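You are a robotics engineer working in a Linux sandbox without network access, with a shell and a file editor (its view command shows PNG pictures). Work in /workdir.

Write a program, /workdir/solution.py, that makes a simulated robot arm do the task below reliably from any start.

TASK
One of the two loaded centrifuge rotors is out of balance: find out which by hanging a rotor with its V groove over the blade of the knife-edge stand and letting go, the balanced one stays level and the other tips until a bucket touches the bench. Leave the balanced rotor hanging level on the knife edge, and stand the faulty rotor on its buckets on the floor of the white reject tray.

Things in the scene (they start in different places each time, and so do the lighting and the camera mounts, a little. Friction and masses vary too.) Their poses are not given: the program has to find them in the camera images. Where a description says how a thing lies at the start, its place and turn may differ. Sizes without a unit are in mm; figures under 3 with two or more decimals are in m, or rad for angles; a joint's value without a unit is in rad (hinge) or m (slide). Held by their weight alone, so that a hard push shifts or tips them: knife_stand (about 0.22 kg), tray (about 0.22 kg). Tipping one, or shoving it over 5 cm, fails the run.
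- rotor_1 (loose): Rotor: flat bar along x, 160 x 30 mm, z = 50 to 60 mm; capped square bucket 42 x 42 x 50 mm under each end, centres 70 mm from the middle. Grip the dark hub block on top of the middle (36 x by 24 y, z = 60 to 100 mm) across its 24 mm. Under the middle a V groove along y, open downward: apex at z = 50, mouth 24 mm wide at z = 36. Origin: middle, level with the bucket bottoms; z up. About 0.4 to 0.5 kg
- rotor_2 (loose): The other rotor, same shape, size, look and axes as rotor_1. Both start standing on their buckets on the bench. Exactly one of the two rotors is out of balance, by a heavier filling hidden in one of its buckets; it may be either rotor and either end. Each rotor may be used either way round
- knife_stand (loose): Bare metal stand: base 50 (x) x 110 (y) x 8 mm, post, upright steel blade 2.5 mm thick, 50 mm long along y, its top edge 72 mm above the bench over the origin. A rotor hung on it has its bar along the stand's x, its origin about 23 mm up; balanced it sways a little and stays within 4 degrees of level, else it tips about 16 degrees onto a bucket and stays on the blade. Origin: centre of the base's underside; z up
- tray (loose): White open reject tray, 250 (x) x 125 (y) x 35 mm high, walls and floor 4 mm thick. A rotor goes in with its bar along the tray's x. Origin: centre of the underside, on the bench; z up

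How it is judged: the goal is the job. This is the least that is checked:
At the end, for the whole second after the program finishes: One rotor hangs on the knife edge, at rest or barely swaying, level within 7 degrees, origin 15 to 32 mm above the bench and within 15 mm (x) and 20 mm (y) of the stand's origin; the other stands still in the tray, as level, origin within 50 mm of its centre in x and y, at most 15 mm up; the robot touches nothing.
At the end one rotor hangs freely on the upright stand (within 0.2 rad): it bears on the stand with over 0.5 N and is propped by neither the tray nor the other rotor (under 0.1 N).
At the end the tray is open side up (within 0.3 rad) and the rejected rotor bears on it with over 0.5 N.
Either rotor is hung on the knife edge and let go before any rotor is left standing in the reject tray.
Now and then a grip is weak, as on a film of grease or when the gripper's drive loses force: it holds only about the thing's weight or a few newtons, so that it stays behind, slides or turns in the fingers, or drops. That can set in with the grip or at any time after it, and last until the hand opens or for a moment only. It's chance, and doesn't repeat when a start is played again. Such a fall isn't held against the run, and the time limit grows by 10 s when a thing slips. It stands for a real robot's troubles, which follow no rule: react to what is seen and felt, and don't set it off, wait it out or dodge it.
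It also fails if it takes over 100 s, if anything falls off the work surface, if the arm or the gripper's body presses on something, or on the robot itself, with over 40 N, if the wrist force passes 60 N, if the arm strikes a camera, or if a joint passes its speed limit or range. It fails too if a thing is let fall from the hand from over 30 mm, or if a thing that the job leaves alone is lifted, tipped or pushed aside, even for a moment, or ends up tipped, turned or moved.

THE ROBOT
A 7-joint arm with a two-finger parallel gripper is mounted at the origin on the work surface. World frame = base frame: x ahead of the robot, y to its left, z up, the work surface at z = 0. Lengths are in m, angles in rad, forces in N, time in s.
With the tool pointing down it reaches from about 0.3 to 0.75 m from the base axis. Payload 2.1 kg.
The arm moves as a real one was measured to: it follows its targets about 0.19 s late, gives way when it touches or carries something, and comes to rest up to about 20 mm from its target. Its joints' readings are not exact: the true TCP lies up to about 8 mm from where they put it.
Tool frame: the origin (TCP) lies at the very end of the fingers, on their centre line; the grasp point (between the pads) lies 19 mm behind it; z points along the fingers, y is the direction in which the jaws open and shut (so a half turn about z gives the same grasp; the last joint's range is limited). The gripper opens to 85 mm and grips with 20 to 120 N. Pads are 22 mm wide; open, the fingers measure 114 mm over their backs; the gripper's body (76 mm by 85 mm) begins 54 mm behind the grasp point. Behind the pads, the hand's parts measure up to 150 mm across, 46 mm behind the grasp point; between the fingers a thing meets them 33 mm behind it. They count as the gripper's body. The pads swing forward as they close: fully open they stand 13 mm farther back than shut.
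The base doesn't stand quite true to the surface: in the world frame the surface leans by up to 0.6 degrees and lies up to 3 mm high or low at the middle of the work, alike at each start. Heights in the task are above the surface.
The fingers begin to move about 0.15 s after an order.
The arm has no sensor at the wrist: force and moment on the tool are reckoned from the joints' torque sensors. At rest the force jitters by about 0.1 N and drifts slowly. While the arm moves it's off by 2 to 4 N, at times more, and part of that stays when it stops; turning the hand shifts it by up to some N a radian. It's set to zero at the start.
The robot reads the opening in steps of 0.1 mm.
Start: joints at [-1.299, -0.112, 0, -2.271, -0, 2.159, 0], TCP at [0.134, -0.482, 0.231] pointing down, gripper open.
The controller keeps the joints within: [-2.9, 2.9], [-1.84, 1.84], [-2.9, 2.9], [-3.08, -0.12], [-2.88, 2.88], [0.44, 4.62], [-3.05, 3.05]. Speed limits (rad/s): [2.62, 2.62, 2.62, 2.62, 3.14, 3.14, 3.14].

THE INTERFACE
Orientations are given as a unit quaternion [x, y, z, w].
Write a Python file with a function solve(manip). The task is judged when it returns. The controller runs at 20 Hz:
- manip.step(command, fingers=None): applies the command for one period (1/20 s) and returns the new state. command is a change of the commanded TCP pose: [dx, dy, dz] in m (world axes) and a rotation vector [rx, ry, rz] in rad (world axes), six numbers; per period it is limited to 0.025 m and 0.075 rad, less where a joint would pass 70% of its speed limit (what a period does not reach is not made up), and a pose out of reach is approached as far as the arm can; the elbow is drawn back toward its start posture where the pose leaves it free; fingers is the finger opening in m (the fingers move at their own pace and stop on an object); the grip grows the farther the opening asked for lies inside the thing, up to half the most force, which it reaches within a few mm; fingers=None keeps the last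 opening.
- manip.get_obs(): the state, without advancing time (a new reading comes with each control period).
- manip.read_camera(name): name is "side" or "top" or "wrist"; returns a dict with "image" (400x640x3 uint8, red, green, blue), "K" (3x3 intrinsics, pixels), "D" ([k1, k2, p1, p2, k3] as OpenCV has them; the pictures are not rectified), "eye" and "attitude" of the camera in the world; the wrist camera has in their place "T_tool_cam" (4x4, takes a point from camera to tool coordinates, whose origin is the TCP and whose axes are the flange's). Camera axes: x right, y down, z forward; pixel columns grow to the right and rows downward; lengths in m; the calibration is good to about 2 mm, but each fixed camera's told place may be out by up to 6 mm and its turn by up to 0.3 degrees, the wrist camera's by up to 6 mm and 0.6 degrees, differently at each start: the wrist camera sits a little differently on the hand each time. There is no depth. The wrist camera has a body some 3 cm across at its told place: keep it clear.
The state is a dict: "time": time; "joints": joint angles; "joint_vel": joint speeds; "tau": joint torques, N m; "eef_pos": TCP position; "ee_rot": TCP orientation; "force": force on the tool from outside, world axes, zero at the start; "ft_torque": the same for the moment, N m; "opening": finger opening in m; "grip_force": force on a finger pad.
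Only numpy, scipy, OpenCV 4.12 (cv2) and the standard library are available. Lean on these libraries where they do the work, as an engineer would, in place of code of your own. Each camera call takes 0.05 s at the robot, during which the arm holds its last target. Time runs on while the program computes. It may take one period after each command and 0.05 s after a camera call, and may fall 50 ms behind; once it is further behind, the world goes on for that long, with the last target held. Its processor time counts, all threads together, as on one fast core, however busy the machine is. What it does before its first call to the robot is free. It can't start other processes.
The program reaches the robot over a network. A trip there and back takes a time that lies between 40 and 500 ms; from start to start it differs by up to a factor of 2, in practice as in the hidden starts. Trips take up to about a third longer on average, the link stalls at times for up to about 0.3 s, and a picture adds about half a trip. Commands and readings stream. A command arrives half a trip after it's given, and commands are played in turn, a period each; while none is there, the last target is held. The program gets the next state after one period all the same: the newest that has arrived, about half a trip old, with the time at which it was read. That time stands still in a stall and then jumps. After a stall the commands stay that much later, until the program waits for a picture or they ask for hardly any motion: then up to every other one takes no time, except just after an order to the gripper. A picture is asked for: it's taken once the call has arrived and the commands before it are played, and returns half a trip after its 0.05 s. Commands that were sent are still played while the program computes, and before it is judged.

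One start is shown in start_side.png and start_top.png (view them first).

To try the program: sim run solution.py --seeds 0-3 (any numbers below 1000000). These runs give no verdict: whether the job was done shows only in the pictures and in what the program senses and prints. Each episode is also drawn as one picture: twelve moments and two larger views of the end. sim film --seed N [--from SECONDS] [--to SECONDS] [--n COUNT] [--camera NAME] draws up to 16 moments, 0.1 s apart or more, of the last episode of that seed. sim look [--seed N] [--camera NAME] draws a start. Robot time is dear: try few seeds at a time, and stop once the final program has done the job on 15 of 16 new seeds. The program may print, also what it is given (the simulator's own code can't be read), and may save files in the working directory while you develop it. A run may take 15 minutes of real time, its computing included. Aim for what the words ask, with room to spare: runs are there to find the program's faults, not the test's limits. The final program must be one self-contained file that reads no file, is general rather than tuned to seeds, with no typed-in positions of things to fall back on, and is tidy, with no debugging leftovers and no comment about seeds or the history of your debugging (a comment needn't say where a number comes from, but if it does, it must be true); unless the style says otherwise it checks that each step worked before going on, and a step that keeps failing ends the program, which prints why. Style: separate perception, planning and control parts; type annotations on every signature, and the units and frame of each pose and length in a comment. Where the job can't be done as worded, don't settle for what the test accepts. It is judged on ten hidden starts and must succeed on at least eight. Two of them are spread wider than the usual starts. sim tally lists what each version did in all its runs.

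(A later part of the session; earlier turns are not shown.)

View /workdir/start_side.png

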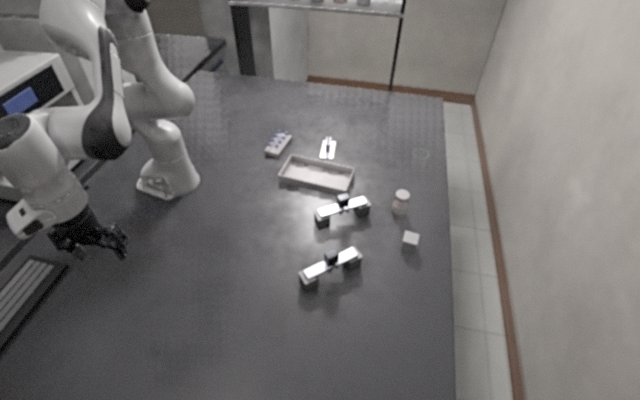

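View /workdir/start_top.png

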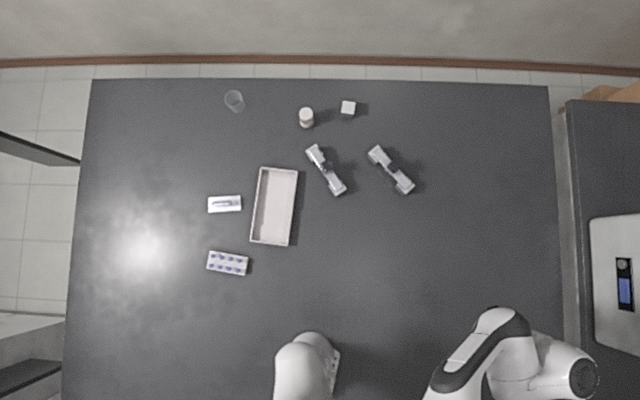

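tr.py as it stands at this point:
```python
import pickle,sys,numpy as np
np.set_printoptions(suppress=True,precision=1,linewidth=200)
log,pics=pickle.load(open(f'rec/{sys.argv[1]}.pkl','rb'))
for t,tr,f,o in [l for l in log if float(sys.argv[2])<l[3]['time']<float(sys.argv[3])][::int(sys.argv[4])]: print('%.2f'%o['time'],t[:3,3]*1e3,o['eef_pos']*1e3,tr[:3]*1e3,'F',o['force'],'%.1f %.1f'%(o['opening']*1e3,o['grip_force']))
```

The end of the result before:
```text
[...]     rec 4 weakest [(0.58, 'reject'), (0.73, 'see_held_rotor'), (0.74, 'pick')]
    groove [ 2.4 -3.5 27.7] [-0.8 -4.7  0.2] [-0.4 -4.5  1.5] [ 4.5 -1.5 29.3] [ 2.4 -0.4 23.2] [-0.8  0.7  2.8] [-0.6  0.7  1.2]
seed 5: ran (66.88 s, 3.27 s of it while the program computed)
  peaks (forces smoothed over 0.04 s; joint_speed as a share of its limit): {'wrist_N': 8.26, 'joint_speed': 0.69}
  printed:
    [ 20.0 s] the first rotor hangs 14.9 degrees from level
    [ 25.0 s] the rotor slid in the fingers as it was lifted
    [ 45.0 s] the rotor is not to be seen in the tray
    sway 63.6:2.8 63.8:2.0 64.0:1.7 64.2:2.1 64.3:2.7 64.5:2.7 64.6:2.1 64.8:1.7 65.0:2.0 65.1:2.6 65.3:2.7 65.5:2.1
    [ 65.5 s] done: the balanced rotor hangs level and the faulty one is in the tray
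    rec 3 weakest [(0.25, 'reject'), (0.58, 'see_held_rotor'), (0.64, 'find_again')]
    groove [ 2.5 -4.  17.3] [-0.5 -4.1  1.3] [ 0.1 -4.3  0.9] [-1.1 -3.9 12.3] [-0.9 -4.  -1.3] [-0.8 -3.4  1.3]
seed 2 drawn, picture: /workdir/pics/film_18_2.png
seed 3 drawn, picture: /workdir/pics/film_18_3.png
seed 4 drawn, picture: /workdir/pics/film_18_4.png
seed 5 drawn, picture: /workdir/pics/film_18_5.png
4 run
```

```bash
cd /workdir; awk '$1>13 && $1<42' rec/2.txt; echo; awk '$1>23 && $1<40' rec/1.txt; echo; awk '$1>20 && $1<36' rec/4.txt; echo;  awk '$1>20 && $1<48' rec/3.txt; python3 tr.py 2 14.5 19 2
```

```text
 14.9 settle 1.7s err [0.9 0.2 3.8][-0.1  0.3  0. ] F [-0.6  1.4 -4.8] lag 7
 15.2   pic 6 see_held_rotor [543.  33.  44.][-0.2 -0.4 -9.1] sup 0.77
 15.2   pic 6 sight [542.3  37.8   0.6][-0.  0. -9.] sup 1.00
 15.2   groove [ 1.2 -4.5 19.1] tilt 0.6 F [-2.1  1.8 -4.5]
 17.9 lower_onto 2.7s err [ -0.8   1.1 -10.8][-0.1  0.3 -0. ] F [-1.8  1.   0.6] lag 7
 18.3   pic 7 see_held_rotor [542.6  33.3  18.2][-0.2 -0.5 -9.1] sup 0.75
 18.3   pic 7 sight [543.   38.6   0.2][-0.   0.  -8.9] sup 0.99
 18.3   groove [ 0.  -5.3 -6.8] tilt 0.5 F [-1.4  1.3  1.6]
 18.9 release 0.6s err [  1.1   0.6 -10.7][-0.   0.7  0.1] F [-0.   2.1  0.4] lag 8
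 20.3 let_go 2.0s err [ 8.8 -2.3  0.9][0.  1.3 0.5] F [-0.7  1.3 -0.4] lag 8
 20.6   pic 8 hang [553.7  30.   26.2][ -0.  -15.9  -9. ] sup 0.92
 20.6   groove [-0.7 -4.4  1. ] tilt 15.9 F [ 0.1  1.3 -0.4]
 21.6 travel 1.0s err [-6.8  0.7 -0.9][ 0.6 -2.5 -0.6] F [-0.3  1.3  0.2] lag 8
 21.9   pic 9 pick [555.9  32.   27.7][ -0.2 -16.4  -8.7] sup 0.90
 23.8 settle 0.5s err [-2.2 -0.2 -2.8][-0.2 -0.   0.3] F [-1.6  0.4  1.4] lag 7
 24.5 grip 0.7s err [ 2.9  0.9 -2.1][-0.2  0.3  0.5] F [-1.   2.6  0.7] lag 7
 24.8   pic 10 pick [555.9  31.7  26.1][ -0.2 -16.4  -8.8] sup 0.77
 24.8   pic 10 see_held_rotor [555.   31.5  23.8][ -0.1 -14.7  -9. ] sup 0.77
 26.0   pic 11 see_held_rotor [560.6  31.3  43.8][  0.2 -14.3  -9.7] sup 0.76
 26.0 pick 5.4s err [ 3.1 -0.8  8. ][0.2 0.4 0.4] F [ 1.2  1.6 -3.5] lag 8
 28.6 carry 2.5s err [-3.3 -2.3  8.3][ 0.1 -2.   0.2] F [ 1.6  0.9 -4.5] lag 8
 29.0   pic 12 see_held_rotor [639.6 301.6  72.9][ -0.3  -9.1 -10. ] sup 0.52
 29.0   pic 12 sight [621. 291.   3.][ -0.   -0.  -10.1] sup 0.85
 31.6 settle 1.5s err [ 0.3 -1.2 -0.9][-0.1  0.9 -0.1] F [ 0.2  2.5 -5.5] lag 8
 34.1 lower_onto 2.5s err [ -7.2   2.3 -14.4][-0.5 -1.5  0. ] F [-1.7  1.   0.3] lag 8
 34.7 release 0.5s err [ -5.7   1.5 -12.1][-0.3 -1.3 -0. ] F [-1.4  2.2 -1.3] lag 8
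 36.1 let_go 2.0s err [ 3.9 -2.8  1.3][ 0.7  0.5 -0.2] F [-1.1  2.3 -0.8] lag 8
 36.4   pic 13 reject [623.4 302.3  18.8][-0.  -1.9 -9.1] sup 0.35
 36.4 release 0.0s err [ 1.  -1.   2.8][ 0.4 -0.1 -0.2] F [-2.3  1.3  0.2] lag 7
 37.6 travel 1.2s err [-0.3 -3.1 -6.1][ 0.4 -2.1 -1.1] F [ 0.1 -0.4  1.9] lag 7
 38.1   pic 14 find_again [494.  132.4  43. ][91.9 -1.  -9.8] sup 0.53
 38.1 find_again 1.7s err [ 0.5 -0.6  0.7][ 0.  -2.  -0.5] F [ 1.9  1.5 -1. ] lag 8
 40.8 travel 2.7s err [46.7 11.9 30.5][-9.2 -7.9 20.6] F [-2.8  1.4  0. ] lag 8
 41.1   pic 15 stand_up [518.6 120.9  39.9][93.2  0.2 -8.8] sup 0.23
 41.1 release 0.1s err [42.  11.3 22.3][-8.7 -6.5 18.9] F [-3.1 -0.   0.6] lag 8

 24.5 travel 2.8s err [-0.   5.8 17.6][ 1.1 -0.7  0.4] F [-2.1 -3.6 -3.1] lag 6
 24.7   pic 21 pick [ 545.9 -419.8    5.4][-0.1  0.  77.3] sup 0.99
 27.1 settle 1.0s err [ 0.2  0.  -1.9][-0.2 -0.1  0.1] F [-2.9 -3.8 -2.2] lag 6
 27.7 grip 0.6s err [-1.8  2.4  2.3][-0.1 -0.2  0.2] F [-0.3 -4.6 -6.1] lag 6
 28.0   pic 22 pick [ 546.7 -418.7    3.4][-0.1  0.  78. ] sup 0.86
 28.0   pic 22 see_held_rotor [ 546.8 -418.     4.2][-0.1 -0.9 78.1] sup 0.87
 29.0   pic 23 see_held_rotor [ 553.  -423.2   22.9][-0.7 -0.4 78.1] sup 0.87
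 29.0 pick 7.3s err [-3.1  6.6  9.3][-0.6 -0.3 -0. ] F [-2.9 -3.7 -6.9] lag 6
 31.9 carry 2.9s err [-10.8  -3.6  -0.5][-0.2  0.2 -0.3] F [-1.7 -0.7 -6.2] lag 6
 32.1   pic 24 see_held_rotor [542.3  44.9  73.8][  0.  -16.5  -9.2] sup 0.49
 35.1 carry 3.0s err [1.3 7.8 5.3][-0.2  0.8  1.7] F [-2.9 -1.9 -5.5] lag 6
 36.3 settle 0.8s err [-0.4 -0.9 -0.2][ 0.9  0.3 -0.3] F [-3.8 -2.5 -6.2] lag 6
 37.5 lower_onto 1.2s err [-0.8 -1.7 -7.3][-0.2 -0.2 -0.3] F [-1.9 -2.5 -1.7] lag 6
 38.0 release 0.5s err [-1.4 -0.1 -7.8][-0.5 -0.3 -0.3] F [-4.7 -2.1 -1.6] lag 6
 39.4 let_go 1.9s err [ 1.6 -3.8 -4. ][-0.5 -0.1  0. ] F [-2.8 -2.1 -2.2] lag 6
 39.4 put_back 7.3s err [ 1.6 -3.8 -4. ][-0.5 -0.1  0. ] F [-2.8 -2.1 -2.2] lag 6
 39.5 release 0.1s err [ 2.  -4.5 -3.8][-0.4 -0.1  0. ] F [-2.4 -2.6 -2.9] lag 6

 20.1   pic 8 hang [560.1 129.9  22.4][-0.2 15.1 -9.2] sup 0.81
 20.1   groove [-0.4 -4.5  1.5] tilt 15.1 F [ 5.8 -1.9  0.1]
 21.4 travel 1.3s err [2.9 2.6 6.6][-0.6  0.1  0.4] F [ 6.9 -0.6 -0.8] lag 7
 21.7   pic 9 pick [560.  128.8  24. ][-0.3 15.3 -9.3] sup 0.82
 23.4 settle 0.4s err [-0.2 -0.3 -1. ][-0.  -0.2 -0.1] F [ 6.3 -1.3  0.6] lag 7
 24.1 grip 0.6s err [ 1.  -1.1 -0.6][ 0.1  0.1 -0.1] F [ 4.7 -2.2  0.6] lag 7
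 24.4   pic 10 pick [558.9 130.2  22.1][-0.2 15.3 -8.9] sup 0.78
 24.4   pic 10 see_held_rotor [558.8 130.2  21.9][-0.2 15.4 -8.9] sup 0.78
 25.5   pic 11 see_held_rotor [559.9 131.4  42.8][ 0.3 15.7 -8.6] sup 0.79
 26.2 settle 0.4s err [-4.4 -0.1 -1.1][ 0.2 -0.9 -0.5] F [ 7.9 -0.8 -4.9] lag 7
 28.3 lower_onto 2.1s err [ -3.5  -0.7 -12.8][ 0.4 -0.1  0. ] F [ 4.6 -2.1 -1.5] lag 7
 28.9 release 0.6s err [ -1.8  -1.2 -13.3][0.5 0.2 0. ] F [ 5.2 -1.6 -0.4] lag 7
 30.4 let_go 2.1s err [ 1.6 -0.8  2.6][ 0.2  0.7 -0. ] F [ 7.  -0.1 -2. ] lag 7
 30.4 put_back 4.9s err [ 1.6 -0.8  2.6][ 0.2  0.7 -0. ] F [ 7.  -0.1 -2. ] lag 7
 30.4 release 0.1s err [ 1.  -0.5  3. ][ 0.2  0.6 -0. ] F [ 7.  -0.7 -1.9] lag 7
 31.6 travel 1.2s err [ 2.5 -1.2 -4.8][-0.6 -2.2 -0. ] F [ 5.3 -0.4  0.2] lag 7
 31.9   pic 12 find_again [562.1 124.5  20.6][-1.4 15.4 -9.2] sup 0.89
 31.9 find_again 1.5s err [ 1.9 -0.3  0.4][-0.6 -2.1  0. ] F [ 6.1 -1.4 -0.5] lag 7
 33.6 travel 1.8s err [-1.3  3.   6.5][-0.7  2.2  1.5] F [ 5.6 -1.3 -1.7] lag 7
 34.1   pic 13 pick [560.5 126.9  26.6][-1.2 15.7 -8.6] sup 0.81

 21.2 travel 1.3s err [2.1 1.9 7.4][-0.4  0.2  0.1] F [ 2.3 -4.2  2.1] lag 6
 21.4   pic 9 pick [498.3 227.1  27. ][-0.2 15.4 -5. ] sup 0.84
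 23.2 settle 0.4s err [-1.2 -0.1 -2.2][-0.  -0.1 -0. ] F [ 0.4 -5.3  0.5] lag 6
 23.8 grip 0.6s err [-0.5 -1.  -2.3][ 0.1  0.1 -0. ] F [ 0.9 -6.4  3. ] lag 6
 24.0   pic 10 pick [497.3 227.2  25.3][-0.3 15.4 -5.5] sup 0.83
 24.0   pic 10 see_held_rotor [497.1 227.3  24.9][-0.3 15.6 -5.5] sup 0.77
 25.0   pic 11 see_held_rotor [496.1 229.1  43.6][ 0.1 18.4 -5.4] sup 0.81
 26.4 settle 0.9s err [-0.1  1.2 -0.5][ 0.1 -0.8 -0.3] F [ 2.1 -2.8 -3.9] lag 6
 28.5 lower_onto 2.1s err [ -5.3   1.3 -14.9][0.  0.4 0.1] F [ 0.5 -4.6  0.2] lag 6
 29.0 release 0.6s err [ -4.2   0.9 -15. ][0.1 0.6 0.1] F [-0.8 -4.5  0.1] lag 6
 30.4 let_go 1.9s err [ 3.4 -1.1  2.7][0.2 0.7 0. ] F [ 1.2 -3.7  0.5] lag 6
 30.4 put_back 5.4s err [ 3.4 -1.1  2.7][0.2 0.7 0. ] F [ 1.2 -3.7  0.5] lag 6
 30.4 release 0.1s err [ 2.7 -0.4  3. ][0.2 0.5 0. ] F [ 1.  -4.2  1.2] lag 6
 31.6 travel 1.2s err [-3.3  2.3 -4.9][-0.8 -2.1 -0. ] F [-2.2 -6.2  1.3] lag 6
 31.9   pic 12 find_again [501.1 223.8  25.3][-1.  15.3 -5.3] sup 0.90
 31.9 find_again 1.5s err [-1.5  0.4 -4.8][-0.6 -1.6 -0. ] F [-1. -4. -0.] lag 6
 33.5 travel 1.6s err [3.9 1.7 8.5][-0.3  2.4  1.3] F [ 1.3 -5.  -1.3] lag 6
 33.7   pic 13 pick [497.6 224.4  28.3][-0.8 15.6 -4.9] sup 0.86
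 35.4 settle 0.3s err [ 1.9 -0.6 -2.2][-0.1 -0.7 -0.1] F [ 1.4 -3.7  1.1] lag 6
 36.1 grip 0.7s err [ 3.3 -1.3 -0.3][ 0.3  0.3 -0.1] F [ 1.6 -3.1 -0.4] lag 6
 36.3   pic 14 pick [496.9 225.6  25.2][-1.  15.6 -5.4] sup 0.88
 36.3   pic 14 see_held_rotor [496.1 225.6  24.5][-1.  16.3 -5.4] sup 0.87
 37.5   pic 15 see_held_rotor [497.7 226.8  48.6][-0.5 15.9 -5.1] sup 0.85
 37.5 pick 5.6s err [ 1.8 -0.9  2.9][ 0.4  0.8 -0.3] F [ 0.1 -4.9 -4.5] lag 6
 39.7 carry 2.2s err [-10.9   8.3  -0.9][-0.3  1.4  0.1] F [-2.  -3.7 -5.7] lag 6
 39.9   pic 16 see_held_rotor [632.7  29.5  42.6][ -0.3 -10.   -9.8] sup 0.58
 39.9   pic 16 sight [621.6  51.8  -1.2][ -0.  -0. -10.] sup 0.88
 41.0 settle 0.4s err [ 4.5 -1.1  1.9][-0.2  0.7 -0.2] F [ 1.1 -5.8 -4.6] lag 6
 42.9 lower_onto 1.9s err [ -6.6   0.  -10.9][ 0.1 -1.6 -0. ] F [-2.6 -3.9 -0.1] lag 6
 43.4 release 0.5s err [ -6.4  -0.9 -11. ][ 0.3 -1.6 -0. ] F [-0.6 -3.7 -0. ] lag 6
 44.8 let_go 1.9s err [ 0.6 -2.2  1.6][ 0.6  0.4 -0.2] F [ 0.8 -5.7  0.2] lag 6
 45.0   pic 17 reject [639.2  62.6 -21.4][-0.1 -7.3 -9.5] sup 0.25
 45.0 release 0.1s err [-1.9 -0.8  2.9][ 0.3 -0.1 -0.3] F [-1.  -4.1  0.8] lag 6
 46.2 travel 1.1s err [-0.1  0.5 -4.1][ 0.1 -2.  -0.5] F [-1.5 -3.3  1.3] lag 6
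 46.4   pic 18 find_again [602.5  52.6   0.9][ -1.4  -0.3 -10.5] sup 0.64
 46.4 find_again 1.4s err [ 0.5  0.3 -2.6][ 0.  -1.9 -0.3] F [-0.6 -4.7  0.4] lag 6
14.51 [538.5  35.4 125. ] [543.2  35.9 121.2] [-0.8 -0.5  9.8] F [ 0.5  1.1 -5.1] 23.1 64.3
14.62 [538.5  35.4 125. ] [542.5  35.7 120.8] [-1.7 -0.6  9.8] F [ 0.6  2.6 -4.4] 23.1 64.3
14.70 [538.5  35.4 125. ] [541.7  35.5 120.8] [-2.4 -0.7  9.8] F [ 0.8  0.5 -5.9] 23.1 64.3
14.81 [538.5  35.4 125. ] [540.6  35.2 121. ] [-3.  -0.7  9.8] F [-1.2  1.5 -5.5] 23.1 64.3
14.92 [538.5  35.4 125. ] [539.5  35.  121.3] [-3.3 -0.6  9.8] F [-0.6  1.4 -4.8] 23.1 64.3
15.30 [538.5  35.4 123.3] [537.   34.4 121.7] [-3.3 -0.5  9.8] F [-0.5  2.1 -5. ] 23.1 64.3
15.40 [538.5  35.4 121.6] [536.9  34.4 121.7] [-3.  -0.3  9.8] F [ 0.1  2.2 -4.3] 23.1 64.3
15.50 [538.5  35.4 119.9] [536.9  34.4 121.6] [-2.7 -0.2  9.8] F [-0.3  2.9 -3.7] 23.1 64.3
15.57 [538.5  35.4 118.2] [536.7  34.4 121.3] [-2.4  0.   9.8] F [-1.3  2.8 -3.6] 23.1 64.3
15.70 [538.5  35.4 116.5] [536.2  34.3 120.7] [-2.1  0.2  9.8] F [-0.1  1.2 -4.2] 23.1 64.3
15.79 [538.5  35.4 114.7] [535.8  34.2 120.1] [-1.6  0.4  9.8] F [-1.6  2.4 -4.8] 23.1 64.3
15.90 [538.5  35.4 113. ] [535.2  34.1 119.3] [-1.1  0.7  9.8] F [-0.7  3.6 -3.9] 23.1 64.3
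15.98 [538.5  35.4 111.3] [534.9  34.1 118.8] [-0.5  0.9  9.8] F [-0.5  2.6 -3. ] 23.1 64.3
16.10 [538.5  35.4 109.6] [534.4  34.  118.2] [0.2 1.2 9.8] F [-0.8  2.5 -3.2] 23.1 64.3
16.20 [538.5  35.4 107.9] [534.2  34.  117.4] [0.9 1.4 9.8] F [ 1.   1.6 -3.7] 23.1 64.3
16.30 [538.5  35.4 106.2] [534.4  34.1 116.2] [1.7 1.7 9.8] F [ 0.8  1.4 -4.7] 23.1 64.3
16.39 [538.5  35.4 104.5] [534.5  34.1 114.7] [2.5 1.9 9.8] F [-0.3  0.9 -6. ] 23.1 64.3
16.50 [538.5  35.4 102.7] [534.5  34.2 112.4] [3.2 2.2 9.8] F [ 1.6  1.9 -4.6] 23.1 64.3
16.60 [538.5  35.4 101. ] [534.6  34.2 110.3] [3.9 2.4 9.8] F [-1.9  2.5 -4.3] 23.1 64.3
16.69 [538.5  35.4  99.3] [534.6  34.3 108.4] [4.7 2.6 9.8] F [-0.1  0.5 -5.3] 23.1 64.3
16.79 [538.5  35.4  97.6] [534.6  34.3 106.4] [5.4 2.8 9.8] F [-0.4  0.2 -5.5] 23.1 64.3
16.79 [538.5  35.4  95.9] [534.6  34.3 106.4] [5.4 2.8 9.8] F [-0.4  0.2 -5.5] 23.1 64.3
16.98 [538.5  35.4  94.2] [534.8  34.4 103. ] [5.4 2.8 9.8] F [ 0.7  1.3 -5.8] 23.1 64.3
17.09 [538.5  35.4  92.5] [534.8  34.5 101.2] [5.4 2.8 9.8] F [-0.5  1.8 -5.2] 23.1 64.3
17.19 [538.5  35.4  90.7] [534.8  34.6 100. ] [5.4 2.8 9.8] F [-0.7  1.9 -5.8] 23.1 64.3
17.28 [538.5  35.4  89. ] [535.   34.7  99. ] [5.4 2.8 9.8] F [-0.1  1.4 -5.1] 23.1 64.3
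17.39 [538.5  35.4  87.3] [535.2  34.7  97.6] [5.4 2.8 9.8] F [-0.2  1.3 -5.1] 23.1 64.3
17.49 [538.5  35.4  85.6] [536.   34.7  96.5] [5.4 2.8 9.8] F [ 1.1  0.3 -5.4] 23.1 64.4
17.61 [538.5  35.4  84.7] [536.7  34.6  95.5] [5.4 2.8 9.8] F [-1.2  0.7  0.3] 23.1 65.0
17.68 [538.5  35.4  84.7] [536.7  34.7  95.5] [5.4 2.8 9.8] F [-1.2  0.8 -0.3] 23.1 64.9
17.80 [538.5  35.4  84.7] [536.7  34.7  95.5] [5.4 2.8 9.8] F [-1.6  0.8  0.1] 23.1 65.0
17.90 [538.5  35.4  84.7] [536.7  34.7  95.5] [5.4 2.8 9.8] F [-1.8  1.   0.6] 23.1 65.0
18.36 [538.5  35.4  84.7] [536.7  34.7  95.5] [5.4 2.8 9.8] F [-1.6  1.5  1.6] 23.1 65.1
18.46 [538.5  35.4  84.7] [536.7  34.7  95.5] [5.4 2.8 9.8] F [-1.6  1.4  1.6] 23.1 65.1
18.56 [538.5  35.4  84.7] [536.7  34.7  95.4] [5.4 2.8 9.8] F [-0.6  1.9  0.4] 25.5 0.0
18.66 [538.5  35.4  84.7] [538.1  34.9  95.5] [5.4 2.8 9.8] F [0.8 0.3 0.6] 40.1 0.0
18.76 [538.5  35.4  84.7] [538.6  34.9  95.5] [5.4 2.8 9.8] F [-0.4  1.5 -0.5] 54.9 0.0
18.86 [538.5  35.4  84.7] [538.7  34.9  95.5] [5.4 2.8 9.8] F [-0.   2.1  0.4] 68.9 0.0
18.96 [538.7  34.9  96.1] [538.8  34.9  95.5] [ 5.1  3.3 -1. ] F [-0.2  2.5  0.1] 70.1 0.0
18.97 [538.4  35.  100.1] [538.8  34.9  95.5] [ 5.1  3.3 -1. ] F [-0.2  2.6  0. ] 70.1 0.0
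```

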